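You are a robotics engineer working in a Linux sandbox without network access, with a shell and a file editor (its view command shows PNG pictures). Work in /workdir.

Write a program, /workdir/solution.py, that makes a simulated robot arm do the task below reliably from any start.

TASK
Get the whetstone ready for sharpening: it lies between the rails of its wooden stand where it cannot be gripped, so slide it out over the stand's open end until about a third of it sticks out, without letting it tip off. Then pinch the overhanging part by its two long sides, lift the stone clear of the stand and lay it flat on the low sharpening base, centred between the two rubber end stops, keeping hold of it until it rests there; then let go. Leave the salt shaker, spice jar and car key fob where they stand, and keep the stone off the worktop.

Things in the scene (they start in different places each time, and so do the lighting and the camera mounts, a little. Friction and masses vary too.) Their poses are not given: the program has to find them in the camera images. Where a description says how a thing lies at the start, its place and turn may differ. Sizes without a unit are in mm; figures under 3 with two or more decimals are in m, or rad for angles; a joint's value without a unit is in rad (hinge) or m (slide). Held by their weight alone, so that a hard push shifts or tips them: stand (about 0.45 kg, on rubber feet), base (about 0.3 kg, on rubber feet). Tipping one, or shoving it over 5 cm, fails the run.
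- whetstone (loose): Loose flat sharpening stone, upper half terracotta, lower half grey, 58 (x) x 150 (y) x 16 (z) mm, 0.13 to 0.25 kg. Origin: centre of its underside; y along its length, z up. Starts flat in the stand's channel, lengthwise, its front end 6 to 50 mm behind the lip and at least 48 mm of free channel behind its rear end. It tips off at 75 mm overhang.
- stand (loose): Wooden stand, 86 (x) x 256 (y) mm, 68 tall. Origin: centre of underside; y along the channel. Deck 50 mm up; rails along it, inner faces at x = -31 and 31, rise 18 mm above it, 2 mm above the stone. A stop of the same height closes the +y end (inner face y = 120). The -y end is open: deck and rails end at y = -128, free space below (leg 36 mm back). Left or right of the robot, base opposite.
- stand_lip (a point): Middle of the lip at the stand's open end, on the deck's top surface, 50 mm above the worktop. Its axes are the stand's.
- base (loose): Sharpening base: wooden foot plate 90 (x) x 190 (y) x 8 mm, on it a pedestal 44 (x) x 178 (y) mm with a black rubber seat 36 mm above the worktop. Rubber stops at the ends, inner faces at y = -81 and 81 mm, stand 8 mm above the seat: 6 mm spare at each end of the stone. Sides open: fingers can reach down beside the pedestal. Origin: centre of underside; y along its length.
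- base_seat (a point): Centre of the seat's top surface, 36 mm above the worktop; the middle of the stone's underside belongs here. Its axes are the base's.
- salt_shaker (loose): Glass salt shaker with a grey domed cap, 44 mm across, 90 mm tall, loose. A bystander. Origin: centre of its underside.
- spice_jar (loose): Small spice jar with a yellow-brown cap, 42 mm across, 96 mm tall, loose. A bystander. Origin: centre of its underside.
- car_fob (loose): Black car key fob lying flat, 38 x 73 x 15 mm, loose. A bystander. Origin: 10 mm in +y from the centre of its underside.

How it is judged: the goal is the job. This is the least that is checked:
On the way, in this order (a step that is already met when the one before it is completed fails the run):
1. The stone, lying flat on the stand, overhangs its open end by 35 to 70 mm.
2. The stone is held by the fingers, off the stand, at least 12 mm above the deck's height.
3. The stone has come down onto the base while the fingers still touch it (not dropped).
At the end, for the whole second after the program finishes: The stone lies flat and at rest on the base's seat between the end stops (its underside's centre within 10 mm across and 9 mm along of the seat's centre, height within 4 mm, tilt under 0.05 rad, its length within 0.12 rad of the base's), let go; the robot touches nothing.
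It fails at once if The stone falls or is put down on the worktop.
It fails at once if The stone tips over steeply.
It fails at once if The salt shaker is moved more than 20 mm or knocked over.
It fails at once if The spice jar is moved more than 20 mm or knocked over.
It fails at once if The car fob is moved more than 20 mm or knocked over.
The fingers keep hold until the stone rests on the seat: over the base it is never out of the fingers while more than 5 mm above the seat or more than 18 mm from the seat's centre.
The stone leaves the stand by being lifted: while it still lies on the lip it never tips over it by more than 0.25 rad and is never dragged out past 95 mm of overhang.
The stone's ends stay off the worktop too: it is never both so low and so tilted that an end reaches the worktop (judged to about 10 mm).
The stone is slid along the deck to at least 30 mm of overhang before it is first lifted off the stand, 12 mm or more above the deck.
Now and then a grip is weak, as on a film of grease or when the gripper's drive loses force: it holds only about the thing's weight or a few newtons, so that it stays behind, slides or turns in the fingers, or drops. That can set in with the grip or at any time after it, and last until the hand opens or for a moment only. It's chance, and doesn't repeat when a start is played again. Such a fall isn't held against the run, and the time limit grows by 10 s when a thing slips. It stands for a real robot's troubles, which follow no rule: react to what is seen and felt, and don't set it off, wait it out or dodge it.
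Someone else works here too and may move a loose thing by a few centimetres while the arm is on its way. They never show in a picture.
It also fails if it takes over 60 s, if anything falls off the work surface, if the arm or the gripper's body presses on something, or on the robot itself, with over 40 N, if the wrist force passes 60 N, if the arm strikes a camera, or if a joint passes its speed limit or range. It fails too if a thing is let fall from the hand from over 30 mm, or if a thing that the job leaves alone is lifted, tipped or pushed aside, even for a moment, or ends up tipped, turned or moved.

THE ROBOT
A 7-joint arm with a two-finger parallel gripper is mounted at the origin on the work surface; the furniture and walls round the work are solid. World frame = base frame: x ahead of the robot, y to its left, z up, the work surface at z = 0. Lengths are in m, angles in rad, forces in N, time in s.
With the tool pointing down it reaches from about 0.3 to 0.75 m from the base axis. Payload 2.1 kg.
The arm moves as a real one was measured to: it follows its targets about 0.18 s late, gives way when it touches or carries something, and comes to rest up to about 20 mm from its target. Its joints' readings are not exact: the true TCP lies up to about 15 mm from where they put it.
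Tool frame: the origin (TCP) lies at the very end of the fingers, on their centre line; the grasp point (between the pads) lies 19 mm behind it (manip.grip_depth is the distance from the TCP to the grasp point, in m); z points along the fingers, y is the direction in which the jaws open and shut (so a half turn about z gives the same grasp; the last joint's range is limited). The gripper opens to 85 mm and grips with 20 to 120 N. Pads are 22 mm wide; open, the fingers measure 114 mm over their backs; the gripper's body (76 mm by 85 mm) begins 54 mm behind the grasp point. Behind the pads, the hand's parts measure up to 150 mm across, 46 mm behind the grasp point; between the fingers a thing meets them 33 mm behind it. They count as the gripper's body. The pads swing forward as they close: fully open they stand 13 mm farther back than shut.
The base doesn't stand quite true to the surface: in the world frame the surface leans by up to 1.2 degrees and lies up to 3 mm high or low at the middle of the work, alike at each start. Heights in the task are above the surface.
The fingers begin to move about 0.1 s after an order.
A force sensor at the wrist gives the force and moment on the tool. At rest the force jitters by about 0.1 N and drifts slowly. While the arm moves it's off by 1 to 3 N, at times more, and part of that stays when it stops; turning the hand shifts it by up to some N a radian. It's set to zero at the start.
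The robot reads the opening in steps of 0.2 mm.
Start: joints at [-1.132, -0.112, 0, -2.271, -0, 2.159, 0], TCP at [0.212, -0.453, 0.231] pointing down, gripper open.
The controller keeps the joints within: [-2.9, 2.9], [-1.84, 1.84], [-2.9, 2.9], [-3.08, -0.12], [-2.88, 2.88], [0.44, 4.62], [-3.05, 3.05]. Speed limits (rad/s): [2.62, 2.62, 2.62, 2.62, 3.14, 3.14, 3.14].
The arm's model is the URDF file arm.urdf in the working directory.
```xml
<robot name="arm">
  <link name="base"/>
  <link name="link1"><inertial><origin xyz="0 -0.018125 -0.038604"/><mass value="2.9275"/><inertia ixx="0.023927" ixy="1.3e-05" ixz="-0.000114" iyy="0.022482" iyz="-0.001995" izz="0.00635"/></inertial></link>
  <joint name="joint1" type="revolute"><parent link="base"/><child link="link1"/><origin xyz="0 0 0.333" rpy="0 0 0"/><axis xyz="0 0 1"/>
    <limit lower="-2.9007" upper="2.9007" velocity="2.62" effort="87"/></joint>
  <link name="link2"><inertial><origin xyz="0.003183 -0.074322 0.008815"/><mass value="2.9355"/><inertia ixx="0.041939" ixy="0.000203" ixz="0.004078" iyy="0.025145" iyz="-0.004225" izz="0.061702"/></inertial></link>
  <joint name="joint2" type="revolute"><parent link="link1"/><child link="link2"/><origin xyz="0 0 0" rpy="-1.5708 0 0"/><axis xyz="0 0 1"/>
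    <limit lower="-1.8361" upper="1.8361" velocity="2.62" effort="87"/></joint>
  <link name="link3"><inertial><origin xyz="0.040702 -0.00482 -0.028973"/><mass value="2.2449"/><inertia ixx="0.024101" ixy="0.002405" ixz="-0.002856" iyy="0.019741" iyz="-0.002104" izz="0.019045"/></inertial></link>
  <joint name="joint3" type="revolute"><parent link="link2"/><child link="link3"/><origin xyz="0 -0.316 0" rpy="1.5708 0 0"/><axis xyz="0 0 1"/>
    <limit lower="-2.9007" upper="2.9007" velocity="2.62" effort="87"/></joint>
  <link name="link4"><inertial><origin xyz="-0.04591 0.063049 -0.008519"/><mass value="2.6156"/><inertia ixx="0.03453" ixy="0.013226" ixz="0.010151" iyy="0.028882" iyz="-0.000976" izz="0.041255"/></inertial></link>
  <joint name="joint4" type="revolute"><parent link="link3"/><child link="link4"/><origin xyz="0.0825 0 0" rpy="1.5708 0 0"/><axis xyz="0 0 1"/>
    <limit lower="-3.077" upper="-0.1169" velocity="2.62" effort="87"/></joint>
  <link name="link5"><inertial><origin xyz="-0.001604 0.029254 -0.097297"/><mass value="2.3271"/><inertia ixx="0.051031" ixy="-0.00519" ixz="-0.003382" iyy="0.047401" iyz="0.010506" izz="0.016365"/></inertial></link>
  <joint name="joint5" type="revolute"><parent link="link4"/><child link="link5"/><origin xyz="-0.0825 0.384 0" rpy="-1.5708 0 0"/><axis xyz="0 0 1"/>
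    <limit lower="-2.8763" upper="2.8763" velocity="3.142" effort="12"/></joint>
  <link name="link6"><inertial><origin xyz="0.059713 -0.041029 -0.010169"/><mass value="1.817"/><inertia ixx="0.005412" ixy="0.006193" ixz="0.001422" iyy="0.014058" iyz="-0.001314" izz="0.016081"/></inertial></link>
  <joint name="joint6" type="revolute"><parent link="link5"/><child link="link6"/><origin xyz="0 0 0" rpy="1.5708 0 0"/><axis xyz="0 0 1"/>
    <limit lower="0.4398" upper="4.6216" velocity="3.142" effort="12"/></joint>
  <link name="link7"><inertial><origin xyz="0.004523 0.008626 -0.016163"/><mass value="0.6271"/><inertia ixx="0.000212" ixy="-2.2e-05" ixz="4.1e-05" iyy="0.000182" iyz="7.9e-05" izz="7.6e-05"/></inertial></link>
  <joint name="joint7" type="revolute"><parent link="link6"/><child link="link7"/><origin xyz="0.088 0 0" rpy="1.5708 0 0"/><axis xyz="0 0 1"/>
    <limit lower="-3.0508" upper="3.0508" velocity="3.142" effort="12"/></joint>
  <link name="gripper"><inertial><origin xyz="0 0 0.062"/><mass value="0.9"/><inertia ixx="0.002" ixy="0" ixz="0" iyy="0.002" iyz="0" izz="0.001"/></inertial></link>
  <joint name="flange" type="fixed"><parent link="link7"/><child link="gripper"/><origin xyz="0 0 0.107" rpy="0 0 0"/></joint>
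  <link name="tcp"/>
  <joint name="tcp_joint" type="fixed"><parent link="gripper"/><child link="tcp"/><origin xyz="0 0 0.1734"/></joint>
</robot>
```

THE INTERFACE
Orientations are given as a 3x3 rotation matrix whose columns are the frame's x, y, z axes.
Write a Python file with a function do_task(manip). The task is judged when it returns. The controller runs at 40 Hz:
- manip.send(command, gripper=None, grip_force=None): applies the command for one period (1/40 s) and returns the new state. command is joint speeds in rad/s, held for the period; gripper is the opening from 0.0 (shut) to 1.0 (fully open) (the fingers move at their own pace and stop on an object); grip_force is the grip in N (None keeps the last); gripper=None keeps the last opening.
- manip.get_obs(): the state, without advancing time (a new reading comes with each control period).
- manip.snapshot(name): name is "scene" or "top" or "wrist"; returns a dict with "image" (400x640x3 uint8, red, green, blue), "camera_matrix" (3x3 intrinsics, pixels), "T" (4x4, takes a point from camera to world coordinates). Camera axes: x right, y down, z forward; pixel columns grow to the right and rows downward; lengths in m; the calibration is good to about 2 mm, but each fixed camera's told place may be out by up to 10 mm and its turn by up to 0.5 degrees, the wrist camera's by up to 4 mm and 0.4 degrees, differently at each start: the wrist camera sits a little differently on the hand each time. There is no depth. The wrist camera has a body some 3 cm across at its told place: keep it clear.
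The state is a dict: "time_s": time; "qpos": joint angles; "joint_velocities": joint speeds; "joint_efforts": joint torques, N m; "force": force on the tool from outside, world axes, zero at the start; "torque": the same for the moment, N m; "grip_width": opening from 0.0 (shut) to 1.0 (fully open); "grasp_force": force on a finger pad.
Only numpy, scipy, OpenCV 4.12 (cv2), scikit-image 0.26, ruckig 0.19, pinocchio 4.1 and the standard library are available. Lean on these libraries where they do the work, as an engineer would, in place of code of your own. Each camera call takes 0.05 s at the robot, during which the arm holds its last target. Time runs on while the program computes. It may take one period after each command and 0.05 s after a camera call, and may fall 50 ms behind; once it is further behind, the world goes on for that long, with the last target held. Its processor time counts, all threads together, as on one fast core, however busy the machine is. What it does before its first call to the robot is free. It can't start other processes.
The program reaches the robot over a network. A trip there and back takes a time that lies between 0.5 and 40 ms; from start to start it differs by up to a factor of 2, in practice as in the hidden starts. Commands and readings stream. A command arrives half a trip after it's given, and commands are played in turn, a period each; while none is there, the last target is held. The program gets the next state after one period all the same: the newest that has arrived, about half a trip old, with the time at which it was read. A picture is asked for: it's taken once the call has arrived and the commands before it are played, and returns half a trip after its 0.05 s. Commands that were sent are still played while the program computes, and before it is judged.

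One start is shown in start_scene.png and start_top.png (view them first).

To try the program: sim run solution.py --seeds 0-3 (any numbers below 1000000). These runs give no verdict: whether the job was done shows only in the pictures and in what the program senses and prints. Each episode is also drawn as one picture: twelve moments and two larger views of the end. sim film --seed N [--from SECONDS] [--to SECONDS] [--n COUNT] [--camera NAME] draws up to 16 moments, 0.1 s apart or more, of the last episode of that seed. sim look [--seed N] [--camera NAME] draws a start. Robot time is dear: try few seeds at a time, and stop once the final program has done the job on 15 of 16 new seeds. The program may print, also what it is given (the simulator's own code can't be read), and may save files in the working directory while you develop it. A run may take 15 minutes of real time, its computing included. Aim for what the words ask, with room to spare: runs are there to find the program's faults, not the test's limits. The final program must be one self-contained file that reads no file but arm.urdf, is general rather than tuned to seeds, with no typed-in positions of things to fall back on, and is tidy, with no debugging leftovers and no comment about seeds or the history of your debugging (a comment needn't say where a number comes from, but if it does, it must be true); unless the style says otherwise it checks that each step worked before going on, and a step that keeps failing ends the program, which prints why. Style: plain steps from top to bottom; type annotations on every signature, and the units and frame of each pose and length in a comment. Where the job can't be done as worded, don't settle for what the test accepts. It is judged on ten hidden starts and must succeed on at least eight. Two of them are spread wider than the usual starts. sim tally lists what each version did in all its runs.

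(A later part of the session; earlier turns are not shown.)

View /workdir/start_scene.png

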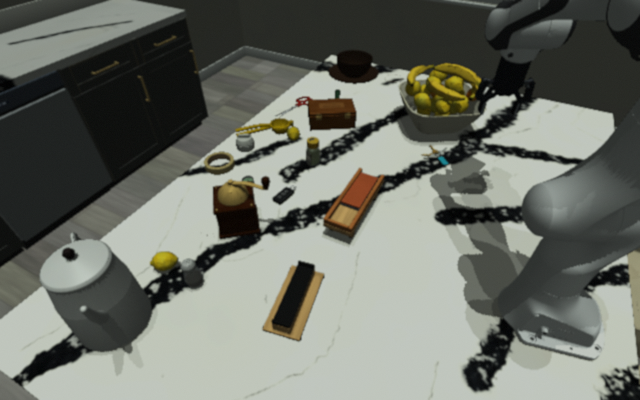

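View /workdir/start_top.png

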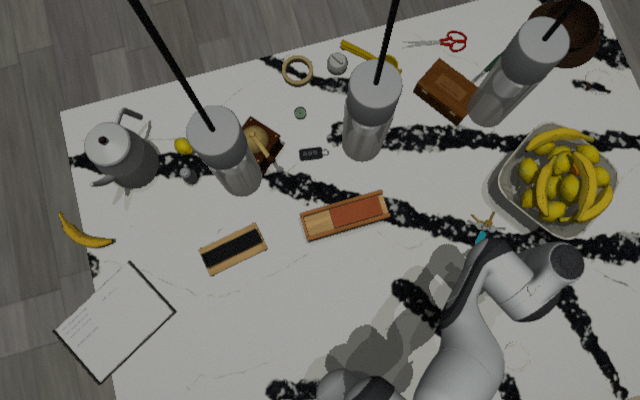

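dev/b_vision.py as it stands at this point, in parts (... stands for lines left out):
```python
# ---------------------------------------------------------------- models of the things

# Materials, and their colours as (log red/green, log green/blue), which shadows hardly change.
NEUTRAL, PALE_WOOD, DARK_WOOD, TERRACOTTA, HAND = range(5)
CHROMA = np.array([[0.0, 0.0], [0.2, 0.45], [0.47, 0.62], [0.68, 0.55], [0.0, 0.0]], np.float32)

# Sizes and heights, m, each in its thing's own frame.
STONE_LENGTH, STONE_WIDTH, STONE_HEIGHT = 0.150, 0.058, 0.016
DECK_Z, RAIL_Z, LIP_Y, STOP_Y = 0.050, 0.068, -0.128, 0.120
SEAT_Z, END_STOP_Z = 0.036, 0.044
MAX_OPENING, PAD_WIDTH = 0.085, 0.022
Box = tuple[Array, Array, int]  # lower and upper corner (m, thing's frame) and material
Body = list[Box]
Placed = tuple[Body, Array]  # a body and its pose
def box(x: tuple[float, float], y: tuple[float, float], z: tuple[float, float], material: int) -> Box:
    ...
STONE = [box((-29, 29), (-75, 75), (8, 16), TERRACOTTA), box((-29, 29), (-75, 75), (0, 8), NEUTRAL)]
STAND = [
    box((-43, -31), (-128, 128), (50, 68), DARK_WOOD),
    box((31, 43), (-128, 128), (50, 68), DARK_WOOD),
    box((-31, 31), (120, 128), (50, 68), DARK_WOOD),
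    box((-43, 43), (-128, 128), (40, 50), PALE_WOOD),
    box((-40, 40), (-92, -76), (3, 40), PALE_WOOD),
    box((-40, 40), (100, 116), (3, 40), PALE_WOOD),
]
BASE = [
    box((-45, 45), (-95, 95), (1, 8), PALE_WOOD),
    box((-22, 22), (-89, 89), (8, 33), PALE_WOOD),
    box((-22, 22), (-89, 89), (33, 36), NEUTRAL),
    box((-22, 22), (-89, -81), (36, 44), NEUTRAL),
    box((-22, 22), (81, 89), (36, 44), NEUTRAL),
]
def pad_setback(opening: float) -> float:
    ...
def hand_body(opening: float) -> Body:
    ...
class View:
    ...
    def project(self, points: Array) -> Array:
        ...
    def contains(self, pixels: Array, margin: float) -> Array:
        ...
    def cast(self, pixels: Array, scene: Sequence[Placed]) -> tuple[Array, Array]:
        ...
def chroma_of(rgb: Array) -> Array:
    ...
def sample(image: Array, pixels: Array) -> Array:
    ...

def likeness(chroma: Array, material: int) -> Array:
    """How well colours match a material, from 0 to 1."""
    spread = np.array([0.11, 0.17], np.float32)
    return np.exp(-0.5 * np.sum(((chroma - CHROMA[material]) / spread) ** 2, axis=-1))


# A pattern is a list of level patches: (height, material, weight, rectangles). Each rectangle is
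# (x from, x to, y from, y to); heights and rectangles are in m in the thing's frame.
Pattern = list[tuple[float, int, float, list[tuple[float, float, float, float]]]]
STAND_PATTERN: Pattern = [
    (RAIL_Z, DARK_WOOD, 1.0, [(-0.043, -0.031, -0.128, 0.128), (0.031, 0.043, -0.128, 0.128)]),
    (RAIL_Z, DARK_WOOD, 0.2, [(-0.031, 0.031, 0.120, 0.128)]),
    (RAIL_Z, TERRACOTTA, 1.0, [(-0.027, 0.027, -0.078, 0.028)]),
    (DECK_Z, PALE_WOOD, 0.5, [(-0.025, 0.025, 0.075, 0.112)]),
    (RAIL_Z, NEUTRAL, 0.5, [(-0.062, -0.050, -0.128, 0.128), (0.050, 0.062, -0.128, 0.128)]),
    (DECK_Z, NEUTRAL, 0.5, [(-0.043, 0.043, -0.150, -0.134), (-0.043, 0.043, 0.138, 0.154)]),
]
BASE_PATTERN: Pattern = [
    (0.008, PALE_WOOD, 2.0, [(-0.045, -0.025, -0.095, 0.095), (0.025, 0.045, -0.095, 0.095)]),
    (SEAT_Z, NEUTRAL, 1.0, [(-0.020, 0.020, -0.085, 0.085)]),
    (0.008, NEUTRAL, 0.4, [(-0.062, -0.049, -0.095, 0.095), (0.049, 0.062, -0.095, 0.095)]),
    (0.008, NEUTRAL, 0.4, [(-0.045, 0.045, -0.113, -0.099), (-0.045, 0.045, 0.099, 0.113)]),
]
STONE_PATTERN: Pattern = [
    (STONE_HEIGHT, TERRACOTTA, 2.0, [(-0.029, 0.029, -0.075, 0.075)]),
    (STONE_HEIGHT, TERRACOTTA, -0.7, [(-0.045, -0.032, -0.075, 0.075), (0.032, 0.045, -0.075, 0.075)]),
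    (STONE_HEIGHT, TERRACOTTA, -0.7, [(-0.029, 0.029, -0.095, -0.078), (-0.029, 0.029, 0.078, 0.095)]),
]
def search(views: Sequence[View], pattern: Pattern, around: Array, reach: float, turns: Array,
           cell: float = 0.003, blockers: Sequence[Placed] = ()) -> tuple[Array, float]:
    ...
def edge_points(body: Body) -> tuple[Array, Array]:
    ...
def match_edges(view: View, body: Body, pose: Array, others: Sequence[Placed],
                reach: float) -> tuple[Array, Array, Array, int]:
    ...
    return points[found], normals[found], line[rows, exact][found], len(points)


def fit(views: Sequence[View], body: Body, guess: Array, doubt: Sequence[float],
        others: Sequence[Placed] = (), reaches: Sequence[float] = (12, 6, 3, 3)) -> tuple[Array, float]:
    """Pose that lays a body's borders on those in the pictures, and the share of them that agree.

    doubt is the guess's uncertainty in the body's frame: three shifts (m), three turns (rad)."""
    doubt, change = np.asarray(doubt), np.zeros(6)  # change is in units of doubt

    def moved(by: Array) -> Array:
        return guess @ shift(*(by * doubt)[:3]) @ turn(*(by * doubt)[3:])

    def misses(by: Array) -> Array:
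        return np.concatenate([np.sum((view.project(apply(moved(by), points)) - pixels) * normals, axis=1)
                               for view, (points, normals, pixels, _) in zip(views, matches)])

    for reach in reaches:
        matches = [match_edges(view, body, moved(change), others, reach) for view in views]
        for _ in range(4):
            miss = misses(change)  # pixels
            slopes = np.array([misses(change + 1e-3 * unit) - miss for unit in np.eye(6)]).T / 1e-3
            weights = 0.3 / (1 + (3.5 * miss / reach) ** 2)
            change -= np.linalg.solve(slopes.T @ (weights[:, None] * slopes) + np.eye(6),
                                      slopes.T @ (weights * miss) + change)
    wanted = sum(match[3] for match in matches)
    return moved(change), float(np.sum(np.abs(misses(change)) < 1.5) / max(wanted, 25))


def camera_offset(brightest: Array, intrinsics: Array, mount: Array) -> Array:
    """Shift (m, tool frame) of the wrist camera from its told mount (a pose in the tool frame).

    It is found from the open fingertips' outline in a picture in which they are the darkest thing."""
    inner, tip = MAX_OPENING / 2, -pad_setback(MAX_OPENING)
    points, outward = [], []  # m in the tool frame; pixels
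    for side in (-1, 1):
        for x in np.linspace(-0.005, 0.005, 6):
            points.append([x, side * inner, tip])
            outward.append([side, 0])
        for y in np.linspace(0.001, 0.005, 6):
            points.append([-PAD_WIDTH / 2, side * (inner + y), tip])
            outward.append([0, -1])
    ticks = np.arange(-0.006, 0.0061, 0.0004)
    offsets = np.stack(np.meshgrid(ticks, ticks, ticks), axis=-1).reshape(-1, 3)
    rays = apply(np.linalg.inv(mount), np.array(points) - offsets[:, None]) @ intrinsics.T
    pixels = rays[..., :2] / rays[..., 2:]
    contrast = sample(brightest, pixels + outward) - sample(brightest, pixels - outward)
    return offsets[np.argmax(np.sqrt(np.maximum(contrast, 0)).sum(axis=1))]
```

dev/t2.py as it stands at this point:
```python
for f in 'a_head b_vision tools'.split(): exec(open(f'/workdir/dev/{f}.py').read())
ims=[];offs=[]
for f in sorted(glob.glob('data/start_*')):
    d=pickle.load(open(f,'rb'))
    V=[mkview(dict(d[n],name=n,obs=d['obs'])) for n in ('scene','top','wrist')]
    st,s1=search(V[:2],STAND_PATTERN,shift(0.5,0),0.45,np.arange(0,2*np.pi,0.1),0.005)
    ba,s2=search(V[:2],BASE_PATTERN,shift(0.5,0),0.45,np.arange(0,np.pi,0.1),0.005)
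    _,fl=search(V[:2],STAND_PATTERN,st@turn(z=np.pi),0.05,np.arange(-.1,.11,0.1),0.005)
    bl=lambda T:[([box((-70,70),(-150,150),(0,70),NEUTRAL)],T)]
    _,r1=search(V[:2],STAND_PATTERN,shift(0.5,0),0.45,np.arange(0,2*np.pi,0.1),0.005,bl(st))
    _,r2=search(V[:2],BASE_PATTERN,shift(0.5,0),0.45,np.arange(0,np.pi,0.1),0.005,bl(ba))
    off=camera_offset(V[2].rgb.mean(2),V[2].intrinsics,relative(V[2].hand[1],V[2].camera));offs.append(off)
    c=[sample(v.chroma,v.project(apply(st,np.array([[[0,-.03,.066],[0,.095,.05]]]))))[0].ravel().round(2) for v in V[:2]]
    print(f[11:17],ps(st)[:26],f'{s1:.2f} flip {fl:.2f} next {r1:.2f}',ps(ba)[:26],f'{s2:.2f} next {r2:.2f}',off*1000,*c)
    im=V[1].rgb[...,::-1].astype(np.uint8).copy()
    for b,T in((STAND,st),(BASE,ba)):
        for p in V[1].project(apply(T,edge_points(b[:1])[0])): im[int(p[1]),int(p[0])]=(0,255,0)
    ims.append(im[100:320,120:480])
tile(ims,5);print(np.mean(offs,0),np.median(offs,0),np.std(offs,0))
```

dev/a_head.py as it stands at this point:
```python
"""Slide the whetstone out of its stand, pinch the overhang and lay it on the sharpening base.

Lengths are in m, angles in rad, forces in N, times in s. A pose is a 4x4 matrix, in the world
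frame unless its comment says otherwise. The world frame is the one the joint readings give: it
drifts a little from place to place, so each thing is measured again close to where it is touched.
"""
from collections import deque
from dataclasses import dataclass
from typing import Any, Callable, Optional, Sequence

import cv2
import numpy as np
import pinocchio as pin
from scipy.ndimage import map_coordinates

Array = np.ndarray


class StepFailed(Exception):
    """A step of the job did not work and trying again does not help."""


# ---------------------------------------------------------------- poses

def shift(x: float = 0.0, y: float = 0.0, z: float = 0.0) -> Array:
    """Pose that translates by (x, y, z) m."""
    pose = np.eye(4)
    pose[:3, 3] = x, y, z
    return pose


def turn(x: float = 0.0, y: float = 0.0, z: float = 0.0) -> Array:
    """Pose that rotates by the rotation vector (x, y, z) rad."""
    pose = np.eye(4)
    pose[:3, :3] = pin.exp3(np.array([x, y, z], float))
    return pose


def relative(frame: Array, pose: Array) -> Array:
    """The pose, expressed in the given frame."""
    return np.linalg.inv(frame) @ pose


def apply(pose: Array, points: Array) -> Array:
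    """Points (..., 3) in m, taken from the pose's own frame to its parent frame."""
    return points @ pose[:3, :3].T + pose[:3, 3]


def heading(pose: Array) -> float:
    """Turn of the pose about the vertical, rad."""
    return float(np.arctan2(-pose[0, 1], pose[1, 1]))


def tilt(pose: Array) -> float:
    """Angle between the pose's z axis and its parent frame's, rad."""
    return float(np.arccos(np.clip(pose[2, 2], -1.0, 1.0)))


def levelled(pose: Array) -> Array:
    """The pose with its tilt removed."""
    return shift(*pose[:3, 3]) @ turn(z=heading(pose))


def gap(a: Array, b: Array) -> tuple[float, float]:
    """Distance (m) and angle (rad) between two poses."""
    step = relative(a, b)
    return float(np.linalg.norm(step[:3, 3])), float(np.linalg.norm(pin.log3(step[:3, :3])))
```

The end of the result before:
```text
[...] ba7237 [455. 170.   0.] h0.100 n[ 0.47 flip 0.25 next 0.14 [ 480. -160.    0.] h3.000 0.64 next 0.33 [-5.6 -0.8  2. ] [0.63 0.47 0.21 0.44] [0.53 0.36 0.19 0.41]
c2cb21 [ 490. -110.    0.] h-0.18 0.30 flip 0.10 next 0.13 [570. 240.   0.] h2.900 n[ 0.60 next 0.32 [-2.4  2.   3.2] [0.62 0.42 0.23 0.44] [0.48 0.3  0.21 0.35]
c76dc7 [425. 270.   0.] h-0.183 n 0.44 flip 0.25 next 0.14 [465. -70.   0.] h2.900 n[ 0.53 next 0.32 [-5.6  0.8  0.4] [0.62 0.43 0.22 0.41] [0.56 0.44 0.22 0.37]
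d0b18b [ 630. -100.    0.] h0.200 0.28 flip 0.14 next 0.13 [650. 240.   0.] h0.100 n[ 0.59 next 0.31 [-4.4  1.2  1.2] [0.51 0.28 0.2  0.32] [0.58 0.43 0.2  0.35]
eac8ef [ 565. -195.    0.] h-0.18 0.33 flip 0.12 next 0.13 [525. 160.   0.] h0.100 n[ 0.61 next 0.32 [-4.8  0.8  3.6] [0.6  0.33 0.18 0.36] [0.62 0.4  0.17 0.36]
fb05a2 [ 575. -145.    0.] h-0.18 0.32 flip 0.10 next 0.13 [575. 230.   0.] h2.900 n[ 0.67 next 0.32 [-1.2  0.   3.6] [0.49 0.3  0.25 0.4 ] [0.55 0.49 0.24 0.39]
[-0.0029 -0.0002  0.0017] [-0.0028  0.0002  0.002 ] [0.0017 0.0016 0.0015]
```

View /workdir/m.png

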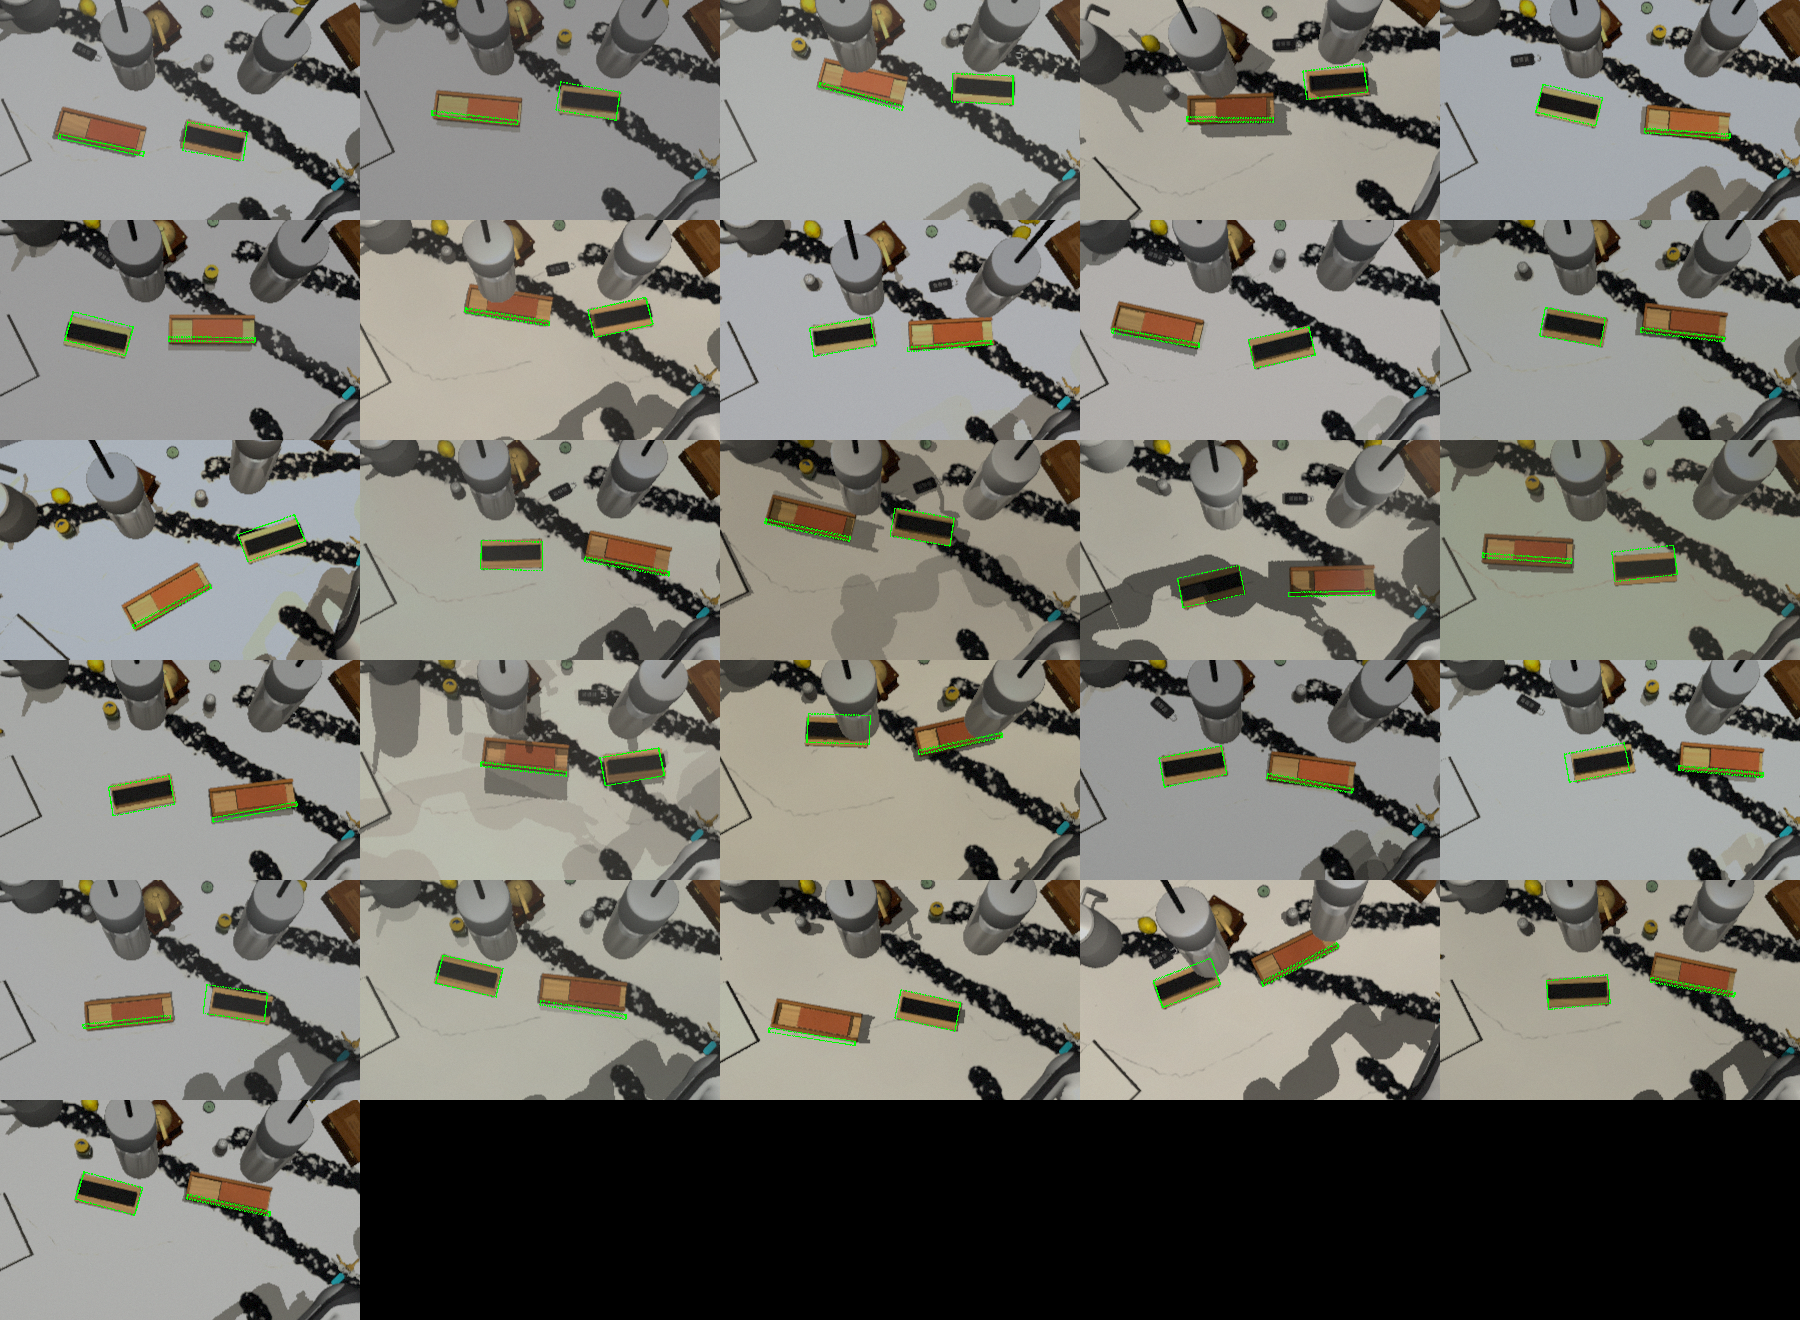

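```bash
cd /workdir; python3 - <<'E'
s=open('dev/b_vision.py').read()
s=s.replace("[0.47, 0.62], [0.68, 0.55]","[0.45, 0.57], [0.67, 0.48]")
a=s.index('    """How well colours');b=s.index('\n\n\n# A pattern')
s=s[:a]+'''    """How well colours match a material, from 0 to 1; glare may wash a colour out a little."""
    colour, spread = CHROMA[material], np.array([0.09, 0.14], np.float32)
    strength = np.clip(chroma @ colour / (colour @ colour + 1e-6), 0.75, 1.15)
    return np.exp(-0.5 * np.sum(((chroma - strength[..., None] * colour) / spread) ** 2, axis=-1))'''+s[b:]
s=s.replace("(-0.027, 0.027, -0.078, 0.028)","(-0.027, 0.027, -0.078, -0.030)")
s=s.replace('''    inner, tip = MAX_OPENING / 2, -pad_setback(MAX_OPENING)
''','''    inner, near, tip = MAX_OPENING / 2, -0.0081, -0.0147  # y, x, z of the rounded tips as they show
''').replace("[-PAD_WIDTH / 2, side","[near, side").replace("np.linspace(-0.005, 0.005, 6)","np.linspace(-0.002, 0.008, 6)").replace("np.arange(-0.006, 0.0061, 0.0004)","np.arange(-0.0048, 0.005, 0.0004)")
s=s.replace('''reaches: Sequence[float] = (12, 6, 3, 3)) -> tuple[Array, float]:''','''reaches: Sequence[float] = (12, 6, 3, 3),
        pivot: Sequence[float] = (0.0, 0.0, 0.0)) -> tuple[Array, float]:''')
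s=s.replace('''three shifts (m), three turns (rad)."""''','''three shifts (m), then three turns (rad)
    about the pivot (m, body's frame)."""''')
s=s.replace("return guess @ shift(*(by * doubt)[:3]) @ turn(*(by * doubt)[3:])","return guess @ shift(*(by * doubt)[:3] + pivot) @ turn(*(by * doubt)[3:]) @ shift(*-np.array(pivot))")
open('dev/b_vision.py','w').write(s)
E
python3 dev/t2.py | cut -c1-130
cat > dev/c_robot.py <<'E'
# ---------------------------------------------------------------- the robot

PERIOD = 0.025  # s
JOINT_SPEED = 0.75 * np.array([2.62, 2.62, 2.62, 2.62, 3.14, 3.14, 3.14])  # rad/s
JOINT_LAG = 0.13  # s by which the targets are sent ahead
JOINT_FRICTION = np.array([0.004, 0.008, 0.005, 0.011, 0.012, 0.016, 0.016])  # rad of dead band
FAST, SLOW, CREEP = 0.35, 0.07, 0.02  # m/s
GRIP_FORCE = 100.0  # N


class Robot:
    """Straight tool moves, tracked closely in spite of the joints' lag and friction, and pictures."""

    def __init__(self, manip: Any) -> None:
        self.model = pin.buildModelFromUrdf("arm.urdf")
        self.data = self.model.createData()
        self.frame = self.model.getFrameId("tcp")
        self.manip = manip
        self.state = manip.get_obs()
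        self.target = np.array(self.state["qpos"])  # what the arm's own controller is holding
        self.wanted = deque(4 * [self.target], maxlen=4)  # the latest joint angles of the path
        self.trim = np.zeros(7)  # rad, integral of the tracking error
        self.fingers = 1.0  # ordered opening, 0 to 1
        self.camera_shift = np.zeros(3)  # m, tool frame
        self.brightest = np.zeros((400, 640), np.float32)  # over the pictures with the hand open

    def tool_at(self, joints: Array) -> Array:
        """TCP pose at the joint angles."""
        pin.framesForwardKinematics(self.model, self.data, joints)
        return self.data.oMf[self.frame].homogeneous.copy()

    def tool(self) -> Array:
        """TCP pose now."""
        return self.tool_at(np.array(self.state["qpos"]))

    def opening(self) -> float:
        """Gap between the pads, m."""
        return MAX_OPENING * self.state["grip_width"]

    def joints_for(self, pose: Array) -> Array:
        """Joint angles next to the last ones that put the TCP at the pose; joint 3 stays put."""
        joints = self.wanted[-1].copy()
        for _ in range(20):
            now = self.tool_at(joints)
            error = np.r_[pose[:3, 3] - now[:3, 3], pin.log3(pose[:3, :3] @ now[:3, :3].T)]
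            if np.abs(error).max() < 1e-5:
                return joints
            jacobian = pin.computeFrameJacobian(self.model, self.data, joints, self.frame, pin.LOCAL_WORLD_ALIGNED)
            jacobian[:, 2] = 0
            joints += jacobian.T @ np.linalg.solve(jacobian @ jacobian.T + 1e-5 * np.eye(6), error)
            joints = np.clip(joints, self.model.lowerPositionLimit + 0.1, self.model.upperPositionLimit - 0.1)
        raise StepFailed(f"the arm cannot reach {np.round(pose[:3, 3], 3)}")

    def track(self, joints: Array, insist: bool = True) -> None:
        """Follow the joint angles for one period. With insist, a lasting error is worked off."""
        speed = (joints - self.wanted[-1]) / PERIOD
        self.wanted.append(joints)
        error = self.wanted[0] - self.state["qpos"]
        if insist:
            self.trim = np.clip(self.trim + 4.0 * PERIOD * np.clip(error, -0.004, 0.004), -0.03, 0.03)
        breakaway = JOINT_FRICTION * np.clip((error + 0.15 * speed) / 0.002, -1, 1)
        target = joints + JOINT_LAG * speed + np.clip(error, -0.03, 0.03) + breakaway + self.trim
        command = np.clip((target - self.target) / PERIOD, -JOINT_SPEED, JOINT_SPEED)
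        self.target = self.target + command * PERIOD
        self.state = self.manip.send(command, self.fingers, GRIP_FORCE)

    def wait(self, duration: float) -> None:
        """Stay put for duration s."""
        for _ in range(round(duration / PERIOD)):
            self.track(self.wanted[-1], insist=False)

    def move(self, goal: Array, speed: float, force_limit: float = 15.0, within: float = 0.001) -> bool:
        """Move the TCP straight to the goal at up to speed m/s and settle to within that many m.

        Returns False, stopping there, if the force on the tool changes by force_limit N."""
        start = self.tool_at(self.wanted[-1])
        travel = goal[:3, 3] - start[:3, 3]
        rotation = pin.log3(goal[:3, :3] @ start[:3, :3].T)
        length = max(np.linalg.norm(travel), 0.22 * np.linalg.norm(rotation), 1e-4)  # m
        limits, profile = ruckig.InputParameter(1), ruckig.Trajectory(1)
        limits.target_position, limits.max_velocity = [length], [speed]
        limits.max_acceleration, limits.max_jerk = [0.9], [5.0]
        ruckig.Ruckig(1).calculate(limits, profile)
        force_before = np.array(self.state["force"])
        for time in np.arange(PERIOD, profile.duration + 0.9, PERIOD):
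            done = profile.at_time(min(time, profile.duration))[0][0] / length
            pose = turn(*done * rotation) @ start
            pose[:3, 3] = start[:3, 3] + done * travel
            self.track(self.joints_for(pose))
            if np.linalg.norm(self.state["force"] - force_before) > force_limit:
                self.wanted.extend(4 * [np.array(self.state["qpos"])])
                self.wait(0.15)
                return False
            distance, angle = gap(self.tool(), goal)
            still = np.abs(self.state["joint_velocities"]).max() < 0.03
            if time > profile.duration and still and distance < within and angle < 6 * within:
                break
        return True

    def go(self, goal: Array, speed: float = FAST, within: float = 0.003) -> None:
        """Move through what should be free space; speed in m/s, within in m."""
        if not self.move(goal, speed, within=within):
            raise StepFailed("the hand bumped into something")

    def rise_to(self, height: float, speed: float = FAST) -> None:
        """Take the TCP straight up to at least the height, m."""
        pose = self.tool_at(self.wanted[-1])
        if pose[2, 3] < height - 0.003:
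            self.go(shift(z=height - pose[2, 3]) @ pose, speed, within=0.01)

    def set_fingers(self, opening: float) -> None:
        """Open or shut the fingers (0 to 1) and wait until they stand still."""
        self.fingers = opening
        self.wait(0.15)
        for _ in range(15):
            before = self.opening()
            self.wait(0.1)
            if abs(self.opening() - before) < 0.0005:
                break

    def look(self, camera: str = "wrist") -> View:
        """Take a picture. Wrist pictures with the hand open also refine the camera's mount."""
        shot = self.manip.snapshot(camera)
        self.state = self.manip.get_obs()
        rgb, pose, tool = shot["image"].astype(np.float32), np.array(shot["T"]), self.tool()
        intrinsics = np.array(shot["camera_matrix"])
        if camera == "wrist":
            if self.state["grip_width"] > 0.995:
                self.brightest = np.maximum(self.brightest, rgb.mean(axis=2))
                self.camera_shift = camera_offset(self.brightest, intrinsics, relative(tool, pose))
            pose[:3, 3] += tool[:3, :3] @ self.camera_shift
        return View(rgb, chroma_of(rgb), intrinsics, pose, (hand_body(self.opening()), tool))


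E
sed -i 's/^from scipy.ndimage import map_coordinates/import ruckig/' dev/a_head.py
cat > dev/d_task.py <<'E'
# ---------------------------------------------------------------- finding the things

TRIES = 4
# Tool pointing down, jaws across a thing's length, wrist camera towards its -y end.
HAND_DOWN = turn(z=np.pi / 2) @ turn(x=np.pi)
SURVEY_HEIGHT = 0.17  # m, TCP above the worktop
NEARBY_TURNS = np.arange(-0.35, 0.36, 0.05)  # rad
LOOSE_DOUBT = (0.02, 0.02, 0.012, 0.008, 0.005, 0.1)  # m and rad, see fit()
CLOSE_DOUBT = (0.008, 0.008, 0.003, 0.003, 0.002, 0.02)


def find_roughly(robot: Robot, pattern: Pattern, name: str) -> Array:
    """Pose of the stand or the base, from the fixed cameras, anywhere in front of the robot."""
    views = [robot.look("top"), robot.look("scene")]
    pose, score = search(views, pattern, shift(x=0.45), 0.5, np.arange(-np.pi, np.pi, 0.1), cell=0.005)
    if score < 0.1:
        raise StepFailed(f"the {name} is not in sight")
    return pose


def look_across(robot: Robot, thing: Array) -> View:
    """Take a wrist picture from above the thing (a pose), with its length across the picture."""
    outward = np.array([thing[0, 3], thing[1, 3], 0.0])
    frame = levelled(thing) @ turn(z=0.0 if thing[:3, 0] @ outward > 0 else np.pi)
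    frame[2, 3] = SURVEY_HEIGHT
    robot.rise_to(0.11)
    robot.go(frame @ shift(0.055, 0.017) @ turn(x=np.pi), within=0.006)
    return robot.look()


def survey_base(robot: Robot, base: Array) -> Array:
    """The base's pose, measured from above its rough pose."""
    for _ in range(TRIES):
        view = look_across(robot, base)
        rough, score = search([view], BASE_PATTERN, levelled(base), 0.08, NEARBY_TURNS)
        found, agreement = fit([view], BASE, rough, LOOSE_DOUBT)
        note("survey base", found, score, agreement, view=view, scene=[(BASE, found)])
        if score > 0.4 and agreement > 0.55:
            return found
        base = rough if score > 0.4 else find_roughly(robot, BASE_PATTERN, "base")
    raise StepFailed("the base cannot be made out from above")


def stone_in_channel(view: View, stand: Array) -> Array:
    """The likeliest pose of the stone along the stand's channel, in the stand's frame."""
    along = np.arange(-0.23, 0.125, 0.001)  # m, stand's frame
    x, y = np.meshgrid(np.linspace(-0.018, 0.018, 7), along)
    pixels = view.project(apply(stand, np.dstack([x, y, np.full_like(x, DECK_Z + STONE_HEIGHT)])))
    seen = view.contains(pixels, 0) & np.isinf(view.cast(pixels.reshape(-1, 2), [])[1]).reshape(x.shape)
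    evidence = np.mean((likeness(sample(view.chroma, pixels), TERRACOTTA) - 0.25) * seen, axis=1)
    totals = np.convolve(evidence, np.ones(round(STONE_LENGTH / 0.001)), "valid")
    return shift(0.0, along[np.argmax(totals)] + STONE_LENGTH / 2, DECK_Z)


def fit_stand_and_stone(view: View, stand: Array, doubt: Sequence[float]) -> tuple[Array, Array, float]:
    """Poses of the stand and of the stone in its channel, and how well the picture bears them out."""
    first, _ = fit([view], STAND, stand, doubt, [(STONE, stand @ stone_in_channel(view, stand))], (12, 6, 3))
    stone, stone_agreement = fit([view], STONE, first @ stone_in_channel(view, first),
                                 (0.001, 0.005, 0.0003, 0.0003, 0.0003, 0.005), [(STAND, first)], (5, 3))
    found, agreement = fit([view], STAND, first, np.array(doubt) / 4, [(STONE, stone)], (3,))
    note("stand", found, agreement, relative(found, stone), stone_agreement, overhang(found, stone), view=view, scene=[(STAND, found), (STONE, stone)])
    return found, stone, min(agreement, stone_agreement)


def survey_stand(robot: Robot, stand: Array) -> tuple[Array, Array]:
    """Poses of the stand and the stone, measured from above the stand's rough pose."""
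    for _ in range(TRIES):
        view = look_across(robot, stand)
        rough, score = search([view], STAND_PATTERN, levelled(stand), 0.08, np.r_[NEARBY_TURNS, NEARBY_TURNS + np.pi])
        note("survey stand", rough, score)
        if score < 0.3:
            stand = find_roughly(robot, STAND_PATTERN, "stand")
            continue
        well_in_view = gap(rough, stand)[0] < 0.045
        stand, stone, agreement = fit_stand_and_stone(view, rough, LOOSE_DOUBT)
        if well_in_view and agreement > 0.4:
            return stand, stone
    raise StepFailed("the stand and the stone cannot be made out from above")


def overhang(stand: Array, stone: Array) -> float:
    """How far the stone sticks out over the lip, m."""
    return LIP_Y + STONE_LENGTH / 2 - relative(stand, stone)[1, 3]


# ---------------------------------------------------------------- the steps of the job

OVERHANG, LEAST_OVERHANG = 0.054, 0.046  # m
TOUCH = 5.0  # N


def push_stone(robot: Robot, stand: Array, stone: Array) -> Optional[Array]:
    """Put the shut fingers into the channel behind the stone and push it out to the overhang.

    Returns the stone's expected pose, or None if things were not where they had been seen."""
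    rear = relative(stand, stone)[1, 3] + STONE_LENGTH / 2  # m, stand's frame
    clearance = min(0.013, (STOP_Y - rear - PAD_WIDTH) / 2)  # m between the fingers and the stone
    entry = shift(y=rear + clearance + PAD_WIDTH / 2)  # stand's frame
    distance = clearance + OVERHANG - overhang(stand, stone)
    robot.fingers = 0.0
    robot.go(stand @ entry @ shift(z=RAIL_Z + 0.025) @ HAND_DOWN)

    # From here only the rails and the stone's rear end show; that end fixes the place along them.
    close, seen, agreement = fit_stand_and_stone(robot.look(), stand, CLOSE_DOUBT)
    close = close @ shift(y=relative(close, seen)[1, 3] - relative(stand, stone)[1, 3])
    if agreement < 0.4 or gap(close @ entry, stand @ entry)[0] > 0.010:
        return None
    robot.go(close @ entry @ shift(z=RAIL_Z + 0.008) @ HAND_DOWN, SLOW)

    # Feel for the deck, then push a little above it.
    robot.move(close @ entry @ shift(z=DECK_Z - 0.010) @ HAND_DOWN, 1.5 * CREEP, TOUCH)
    deck = relative(close, robot.tool())[2, 3]  # m, stand's frame
    note("deck", deck)
    if abs(deck - DECK_Z) > 0.008:
        return None
    start = close @ entry @ shift(z=deck + 0.006)
    robot.go(start @ HAND_DOWN, SLOW, within=0.0015)
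    free = robot.move(start @ shift(y=-distance) @ HAND_DOWN, SLOW, force_limit=8.0)
    note("pushed", free, relative(close, robot.tool()))
    robot.go(robot.tool() @ shift(x=0.005, z=-0.004), SLOW, within=0.004)
    return close @ shift(y=LIP_Y + STONE_LENGTH / 2 - OVERHANG, z=DECK_Z) if free else None


def pinch_pose(stand: Array, stone: Array) -> Array:
    """TCP pose that has the pads on the stone's sides, just clear of the stand's lip."""
    return stone @ shift(y=overhang(stand, stone) - STONE_LENGTH / 2 - 0.017, z=-0.015) @ HAND_DOWN


def look_at_lip(robot: Robot, stand: Array, stone: Array) -> Optional[tuple[Array, Array]]:
    """Hold the open hand over the overhang and measure stand and stone; None if they have moved."""
    robot.rise_to(stand[2, 3] + RAIL_Z + 0.025)
    robot.fingers = 1.0
    robot.go(shift(z=0.055) @ pinch_pose(stand, stone) @ shift(x=0.025))
    close, seen, agreement = fit_stand_and_stone(robot.look(), stand, CLOSE_DOUBT)
    return (close, seen) if agreement > 0.4 and gap(close, stand)[0] < 0.012 else None


def slide_out(robot: Robot, stand: Array) -> tuple[Array, Array]:
    """Bring the stone to its overhang. Returns the stand's and the stone's poses, seen from close by."""
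    measured = None
    for _ in range(2 * TRIES):
        stand, stone = measured or survey_stand(robot, stand)
        if overhang(stand, stone) < LEAST_OVERHANG:
            robot.rise_to(stand[2, 3] + RAIL_Z + 0.025)
            stone = push_stone(robot, stand, stone)
        measured = None if stone is None else look_at_lip(robot, stand, stone)
        if measured and overhang(*measured) >= LEAST_OVERHANG:
            return measured
    raise StepFailed("the stone could not be slid out")


def measure_hold(robot: Robot, view: View, hold: Array, others: Sequence[Placed]) -> tuple[Array, float]:
    """The stone's pose in the tool frame, starting from its last one, and the picture's agreement."""
    pivot = np.linalg.inv(hold)[:3, 3] + [0, 0, 0.023]
    stone, agreement = fit([view], STONE, robot.tool() @ hold, (0.002, 0.005, 0.001, 0.08, 0.005, 0.01), others, pivot=pivot)
    new = relative(robot.tool(), stone)
    note("hold", (relative(hold, new)[:3, 3] * 1000).round(1), pin.log3(relative(hold, new)[:3, :3]), agreement, robot.opening(), robot.state["grasp_force"], robot.state["force"], robot.state["torque"], view=view, scene=[(STONE, stone)])
    return new, agreement


def pick_up(robot: Robot, stand: Array, stone: Array) -> Array:
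    pinch = pinch_pose(stand, stone)
    robot.go(shift(z=0.04) @ pinch)
    if not robot.move(pinch, SLOW, TOUCH):
        raise StepFailed("touch")
    view = robot.look()
    stand, stone, _ = fit_stand_and_stone(view, stand, CLOSE_DOUBT)
    note("at pinch", relative(robot.tool(), stone), robot.state["force"], robot.state["torque"])
    robot.set_fingers(0.0)
    hold = relative(robot.tool(), stone)
    hold, _ = measure_hold(robot, robot.look(), hold, [(STAND, stand)])
    robot.go(shift(z=0.015) @ pinch, SLOW)
    hold, _ = measure_hold(robot, robot.look(), hold, [(STAND, stand)])
    robot.go(shift(z=0.045) @ pinch, SLOW)
    return hold


def lay_on_base(robot: Robot, base: Array, hold: Array) -> None:
    if base[:3, 1] @ robot.tool()[:3, 0] < 0:
        base = base @ turn(z=np.pi)
    for _ in range(TRIES):
        robot.go(base @ shift(y=0.045, z=0.095) @ np.linalg.inv(hold))
        view = robot.look()
        hold, _ = measure_hold(robot, view, hold, [])
        others = [(STONE, robot.tool() @ hold)]
        rough, score = search([view], BASE_PATTERN, base, 0.06, NEARBY_TURNS, blockers=others)
        found, agreement = fit([view], BASE, rough, (0.02, 0.02, 0.004, 0.003, 0.002, 0.1), others)
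        note("base", found, score, agreement, view=view, scene=[(BASE, found)] + others)
        moved = gap(found, base)[0]
        base = found
        if moved < 0.008:
            break
    robot.go(base @ shift(z=END_STOP_Z + 0.010) @ np.linalg.inv(hold), 2 * SLOW, within=0.001)
    view = robot.look()
    hold, _ = measure_hold(robot, view, hold, [(BASE, base)])
    others = [(STONE, robot.tool() @ hold)]
    base, agreement = fit([view], BASE, base, (0.008, 0.008, 0.002, 0.002, 0.002, 0.01), others)
    note("base", base, agreement, view=view, scene=[(BASE, base)] + others)
    robot.move(base @ shift(z=SEAT_Z - 0.010) @ np.linalg.inv(hold), CREEP, TOUCH)
    note("down", relative(base, robot.tool() @ hold), robot.state["force"], robot.state["torque"])
    measure_hold(robot, robot.look(), hold, [(BASE, base)])
    robot.set_fingers(1.0)
    robot.rise_to(0.11)
    view = look_across(robot, base)
    stone, a = fit([view], STONE, base @ shift(z=SEAT_Z), (0.01, 0.01, 0.003, 0.02, 0.01, 0.05), [(BASE, base)])
    base, b = fit([view], BASE, base, CLOSE_DOUBT, [(STONE, stone)])
    note("final", relative(base, stone), a, b, view=view, scene=[(BASE, base), (STONE, stone)])


def do_task(manip: Any) -> None:
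    robot = Robot(manip)
    try:
        robot.look()
        stand = find_roughly(robot, STAND_PATTERN, "stand")
        base = survey_base(robot, find_roughly(robot, BASE_PATTERN, "base"))
        stand, stone = slide_out(robot, stand)
        hold = pick_up(robot, stand, stone)
        lay_on_base(robot, base, hold)
    except StepFailed as reason:
        print(f"Stopped: {reason}.")
E
cat > dev/wrap.py <<'E'

import pickle as _pk, hashlib as _hl, traceback as _tb
np.set_printoptions(precision=3,suppress=True,linewidth=200)
_R=dict(snaps=[],log=[],notes=[]);_S={}
def note(*a,view=None,scene=None):
    f=lambda x:(f"{(x[:3,3]*1000).round(1)} h{heading(x):.3f} n{x[:2,2].round(3)}" if getattr(x,'shape',0)==(4,4) else f"{x:.4f}" if isinstance(x,float) else str(x))
    print(f"{_S['m'].t:5.1f}",*map(f,a))
    if view is not None: _R['notes'].append((f"{_S['m'].t:.1f} {a[0]}",view.rgb.astype(np.uint8),view.intrinsics,view.camera,view.hand,scene))
class _Man:
    def __init__(s,m): s.m=m;s.grip_depth=m.grip_depth;s.t=0
    def get_obs(s): return s.m.get_obs()
    def send(s,c,g=None,f=None):
        o=s.m.send(c,g,f);s.t=o['time_s'];_R['log'].append((_S['r'].wanted[-1],_S['r'].target,o));return o
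    def snapshot(s,n):
        d=s.m.snapshot(n);_R['snaps'].append(dict(d,name=n,obs=s.m.get_obs()));return d
_init=Robot.__init__
def _i(s,m): _S['r']=s;_init(s,m)
Robot.__init__=_i
_do=do_task
def do_task(manip):
    _S['m']=_Man(manip)
    try: _do(_S['m'])
    except Exception: print(_tb.format_exc())
    finally:
        h=_hl.md5(_R['snaps'][0]['image'].tobytes()).hexdigest()[:6]
        print('end',round(_S['m'].t,1),h,'cam',_S['r'].camera_shift*1000)
        _pk.dump(_R,open(f'/workdir/data/run_{h}.pkl','wb'))
E
cat > dev/show.py <<'E'
import sys
for f in 'a_head b_vision tools'.split(): exec(open(f'/workdir/dev/{f}.py').read())
R=pickle.load(open(f'data/run_{sys.argv[1]}.pkl','rb'));ims=[]
a,b=(float(x) for x in sys.argv[2:4]) if len(sys.argv)>2 else (0,99)
for n,rgb,K,T,hand,scene in R['notes']:
    if not a<=float(n.split()[0])<=b: continue
    rgb=rgb.astype(np.float32);im=draw(View(rgb,chroma_of(rgb),K,T,hand),scene,2)
    cv2.putText(im,n,(10,40),0,1.3,(0,0,255),3);ims.append(cv2.resize(im,None,fx=.5,fy=.5,interpolation=cv2.INTER_AREA) if len(sys.argv)<5 else im)
tile(ims,3 if len(sys.argv)<5 else 2)
E
cat > dev/build.sh <<'E'
cd /workdir
cat dev/a_head.py dev/b_vision.py dev/c_robot.py dev/d_task.py > dev/full.py
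cat dev/full.py dev/wrap.py > dev/dbg.py
grep -v '^ *note(' dev/full.py > solution.py
E
sh dev/build.sh; sim run dev/dbg.py --seeds 3-4
```

```text
0c020d [470. 230.   0.] h-0.183 n 0.68 flip 0.39 next 0.13 [ 460. -105.    0.] h3.000 0.66 next 0.33 [2.  0.4 0.8] [0.67 0.48 0.23
1b7a2a [510. 190.   0.] h-0.083 n 0.74 flip 0.41 next 0.13 [ 550. -150.    0.] h3.000 0.66 next 0.33 [0.8 1.2 2.4] [0.59 0.39 0.19
2f12fe [600. 130.   0.] h-0.283 n 0.72 flip 0.56 next 0.14 [ 595. -235.    0.] h3.100 0.66 next 0.32 [ 1.2 -3.6  2. ] [0.68 0.49 0
33ecfa [575. 105.   0.] h-0.283 n 0.74 flip 0.46 next 0.16 [ 575. -230.    0.] h3.000 0.49 next 0.34 [-2.4  1.2 -1.6] [0.66 0.42 0
3beeed [ 485. -195.    0.] h-0.08 0.51 flip 0.32 next 0.14 [550. 165.   0.] h2.900 n[ 0.44 next 0.32 [ 3.6  1.2 -2. ] [0.61 0.61 0
4eab50 [505. -60.   0.] h-0.000 n 0.67 flip 0.50 next 0.15 [495. 280.   0.] h2.900 n[ 0.49 next 0.32 [ 3.2 -2.8 -2.4] [0.64 0.53 0
52f058 [595.  85.   0.] h-0.183 n 0.63 flip 0.41 next 0.13 [ 560. -260.    0.] h0.200 0.77 next 0.34 [-2.  -2.4 -2.8] [0.51 0.29 0
535760 [ 525. -140.    0.] h0.100 0.54 flip 0.37 next 0.12 [520. 190.   0.] h0.200 n[ 0.58 next 0.34 [-0.8  0.8 -2. ] [0.57 0.35 0
53f45c [535. 300.   0.] h-0.183 n 0.78 flip 0.48 next 0.13 [475. -65.   0.] h0.200 n[ 0.76 next 0.34 [ 2.4 -1.6 -2. ] [0.55 0.36 0
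60f447 [ 540. -205.    0.] h-0.08 0.64 flip 0.38 next 0.16 [525. 135.   0.] h3.000 n[ 0.71 next 0.32 [ 0.8  2.4 -2. ] [0.6  0.49 0
617686 [440.  95.   0.] h0.100 n[ 0.61 flip 0.35 next 0.14 [ 490. -270.    0.] h3.100 0.52 next 0.35 [-0.4 -1.2  0.4] [0.58 0.44 0
66c5a1 [ 515. -250.    0.] h-0.28 0.63 flip 0.50 next 0.14 [525. 105.   0.] h3.100 n[ 0.51 next 0.33 [-0.8 -1.6 -1.2] [0.63 0.48 0
6873d4 [595. 255.   0.] h-0.183 n 0.73 flip 0.45 next 0.13 [595. -85.   0.] h3.000 n[ 0.68 next 0.33 [-0.4  0.4  2.8] [0.59 0.35 0
6b6c21 [ 420. -230.    0.] h-0.00 0.61 flip 0.48 next 0.12 [415. 135.   0.] h0.200 n[ 0.76 next 0.33 [0.4 0.4 0.4] [0.62 0.4  0.21
6bb749 [515. 285.   0.] h-0.083 n 0.58 flip 0.31 next 0.16 [465. -55.   0.] h0.100 n[ 0.39 next 0.35 [ 2.8 -0.4  2. ] [0.66 0.45 0
6c2426 [ 440. -190.    0.] h0.200 0.58 flip 0.36 next 0.16 [455. 140.   0.] h0.200 n[ 0.55 next 0.32 [0.8 1.6 0.4] [0.63 0.5  0.27
88c2ba [540.  35.   0.] h-0.083 n 0.58 flip 0.43 next 0.15 [ 530. -295.    0.] h0.200 0.44 next 0.33 [-1.2 -2.4 -0.4] [0.68 0.4  0
8a2b91 [ 600. -110.    0.] h0.200 0.47 flip 0.32 next 0.17 [635. 200.   0.] h3.100 n[ 0.58 next 0.34 [-0.8 -2.4  0. ] [0.64 0.42 0
9294e7 [ 510. -165.    0.] h-0.18 0.58 flip 0.32 next 0.12 [535. 190.   0.] h0.200 n[ 0.67 next 0.31 [ 0.4 -0.8  0.4] [0.56 0.45 0
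a00ad7 [ 540. -295.    0.] h-0.08 0.70 flip 0.42 next 0.18 [540.  85.   0.] h0.200 n[ 0.69 next 0.32 [-1.6 -0.4  1.2] [0.66 0.53 0
ba7237 [450. 165.   0.] h0.100 n[ 0.78 flip 0.52 next 0.19 [ 480. -160.    0.] h3.000 0.68 next 0.33 [-2.8 -0.8  0. ] [0.63 0.47 0
c2cb21 [ 505. -110.    0.] h-0.08 0.57 flip 0.31 next 0.14 [570. 240.   0.] h2.900 n[ 0.66 next 0.33 [0.4 2.  1.2] [0.62 0.43 0.23
c76dc7 [435. 265.   0.] h-0.183 n 0.65 flip 0.44 next 0.26 [465. -70.   0.] h2.900 n[ 0.55 next 0.31 [-2.4  0.8 -1.2] [0.62 0.44 0
d0b18b [ 630. -100.    0.] h0.200 0.72 flip 0.50 next 0.12 [650. 240.   0.] h0.100 n[ 0.71 next 0.34 [-1.2  1.2 -0.4] [0.51 0.28 0
eac8ef [ 565. -190.    0.] h-0.18 0.67 flip 0.37 next 0.13 [525. 160.   0.] h0.100 n[ 0.75 next 0.33 [-2.   0.8  1.6] [0.6  0.33 0
fb05a2 [ 575. -145.    0.] h-0.18 0.68 flip 0.28 next 0.14 [575. 235.   0.] h2.900 n[ 0.68 next 0.35 [1.6 0.  1.6] [0.49 0.3  0.25
[ 0.0001 -0.0002 -0.    ] [0.     0.0002 0.0002] [0.0018 0.0016 0.0016]
seed 3: ran (23.94 s, 1.21 s of it while the program computed)
  peaks (forces smoothed over 0.04 s; joint_speed as a share of its limit): {'wrist_N': 17.77, 'joint_speed': 0.54}; upsets: ['base was moved 25 mm at 2.7 s']
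  printed:
      4.5 survey base [532.8 158.1   6.6] h2.980 n[-0.007 -0.   ] 0.7584 0.9457
      7.2 survey stand [ 541.3 -220.6    0. ] h0.058 n[0. 0.] 0.7608
      7.2 stand [ 542.5 -220.1   -0.2] h0.047 n[-0.001  0.   ] 0.6937 [ -0.6 -29.6  50.3] h0.000 n[ 0. -0.] 0.8491 -0.0234
      9.9 stand [ 547.8 -219.9   -0.8] h0.048 n[-0.001 -0.   ] 0.9114 [ -1.  -21.6  50.1] h0.001 n[ 0. -0.] 0.9355 -0.0314
     12.3 deck 0.0570
     16.0 pushed True [  7.1 -14.   63. ] h-1.558 n[0.005 0.004]
     20.7 stand [ 536.6 -216.9   -2.5] h0.041 n[-0.001 -0.   ] 0.7949 [  -0.6 -118.4   50. ] h-0.006 n[ 0. -0.] 0.9267 0.0654
    Stopped: touch.
    end 22.6 2c63b4 cam [-4.8 -4.8  4.8]
seed 4: ran (31.13 s, 1.52 s of it while the program computed)
  peaks (forces smoothed over 0.04 s; joint_speed as a share of its limit): {'wrist_N': 17.61, 'joint_speed': 0.55}
  printed:
      3.7 survey base [ 473.7 -176.8   -2.2] h-0.150 n[-0.005  0.001] 0.5192 0.9301
      6.4 survey stand [501.8 180.8   0. ] h-0.192 n[0. 0.] 0.8002
      6.4 stand [500.1 179.    6.9] h-0.199 n[-0.003 -0.003] 0.8295 [ 0.3 -7.8 50. ] h-0.000 n[0. 0.] 0.6348 -0.0452
      9.2 stand [495.3 180.    5.6] h-0.194 n[-0.003 -0.003] 0.7980 [ 0.2 -4.  50.1] h-0.001 n[0. 0.] 0.8815 -0.0490
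     10.9 deck 0.0749
     14.8 survey stand [497.8 182.6   6.9] h-0.199 n[0. 0.] 0.7557
     14.8 stand [499.  182.4   6.2] h-0.185 n[-0.003 -0.001] 0.7407 [-0.3 -9.4 50.2] h-0.001 n[0. 0.] 0.9434 -0.0436
     17.5 stand [495.4 183.1   6.8] h-0.186 n[-0.003 -0.001] 0.7857 [ 0.5 -5.4 50. ] h-0.001 n[0. 0.] 0.9825 -0.0476
     19.3 deck 0.0694
     23.2 survey stand [499.  182.4   6.2] h-0.185 n[0. 0.] 0.7838
     23.2 stand [499.3 182.3   6.4] h-0.188 n[-0.001 -0.002] 0.8407 [ 0.2 -9.4 50.1] h-0.004 n[0. 0.] 0.9906 -0.0436
     25.9 stand [494.9 183.1   6. ] h-0.184 n[-0.001 -0.002] 0.7209 [ 0.1 -5.  49.8] h-0.002 n[0. 0.] 0.8308 -0.0480
     28.4 deck 0.0554
    Stopped: the hand bumped into something.
    end 29.8 c5ac44 cam [ 2.4 -1.2 -3.6]
seed 3 drawn, picture: /workdir/pics/film_30_3.png
seed 4 drawn, picture: /workdir/pics/film_30_4.png
2 run
```

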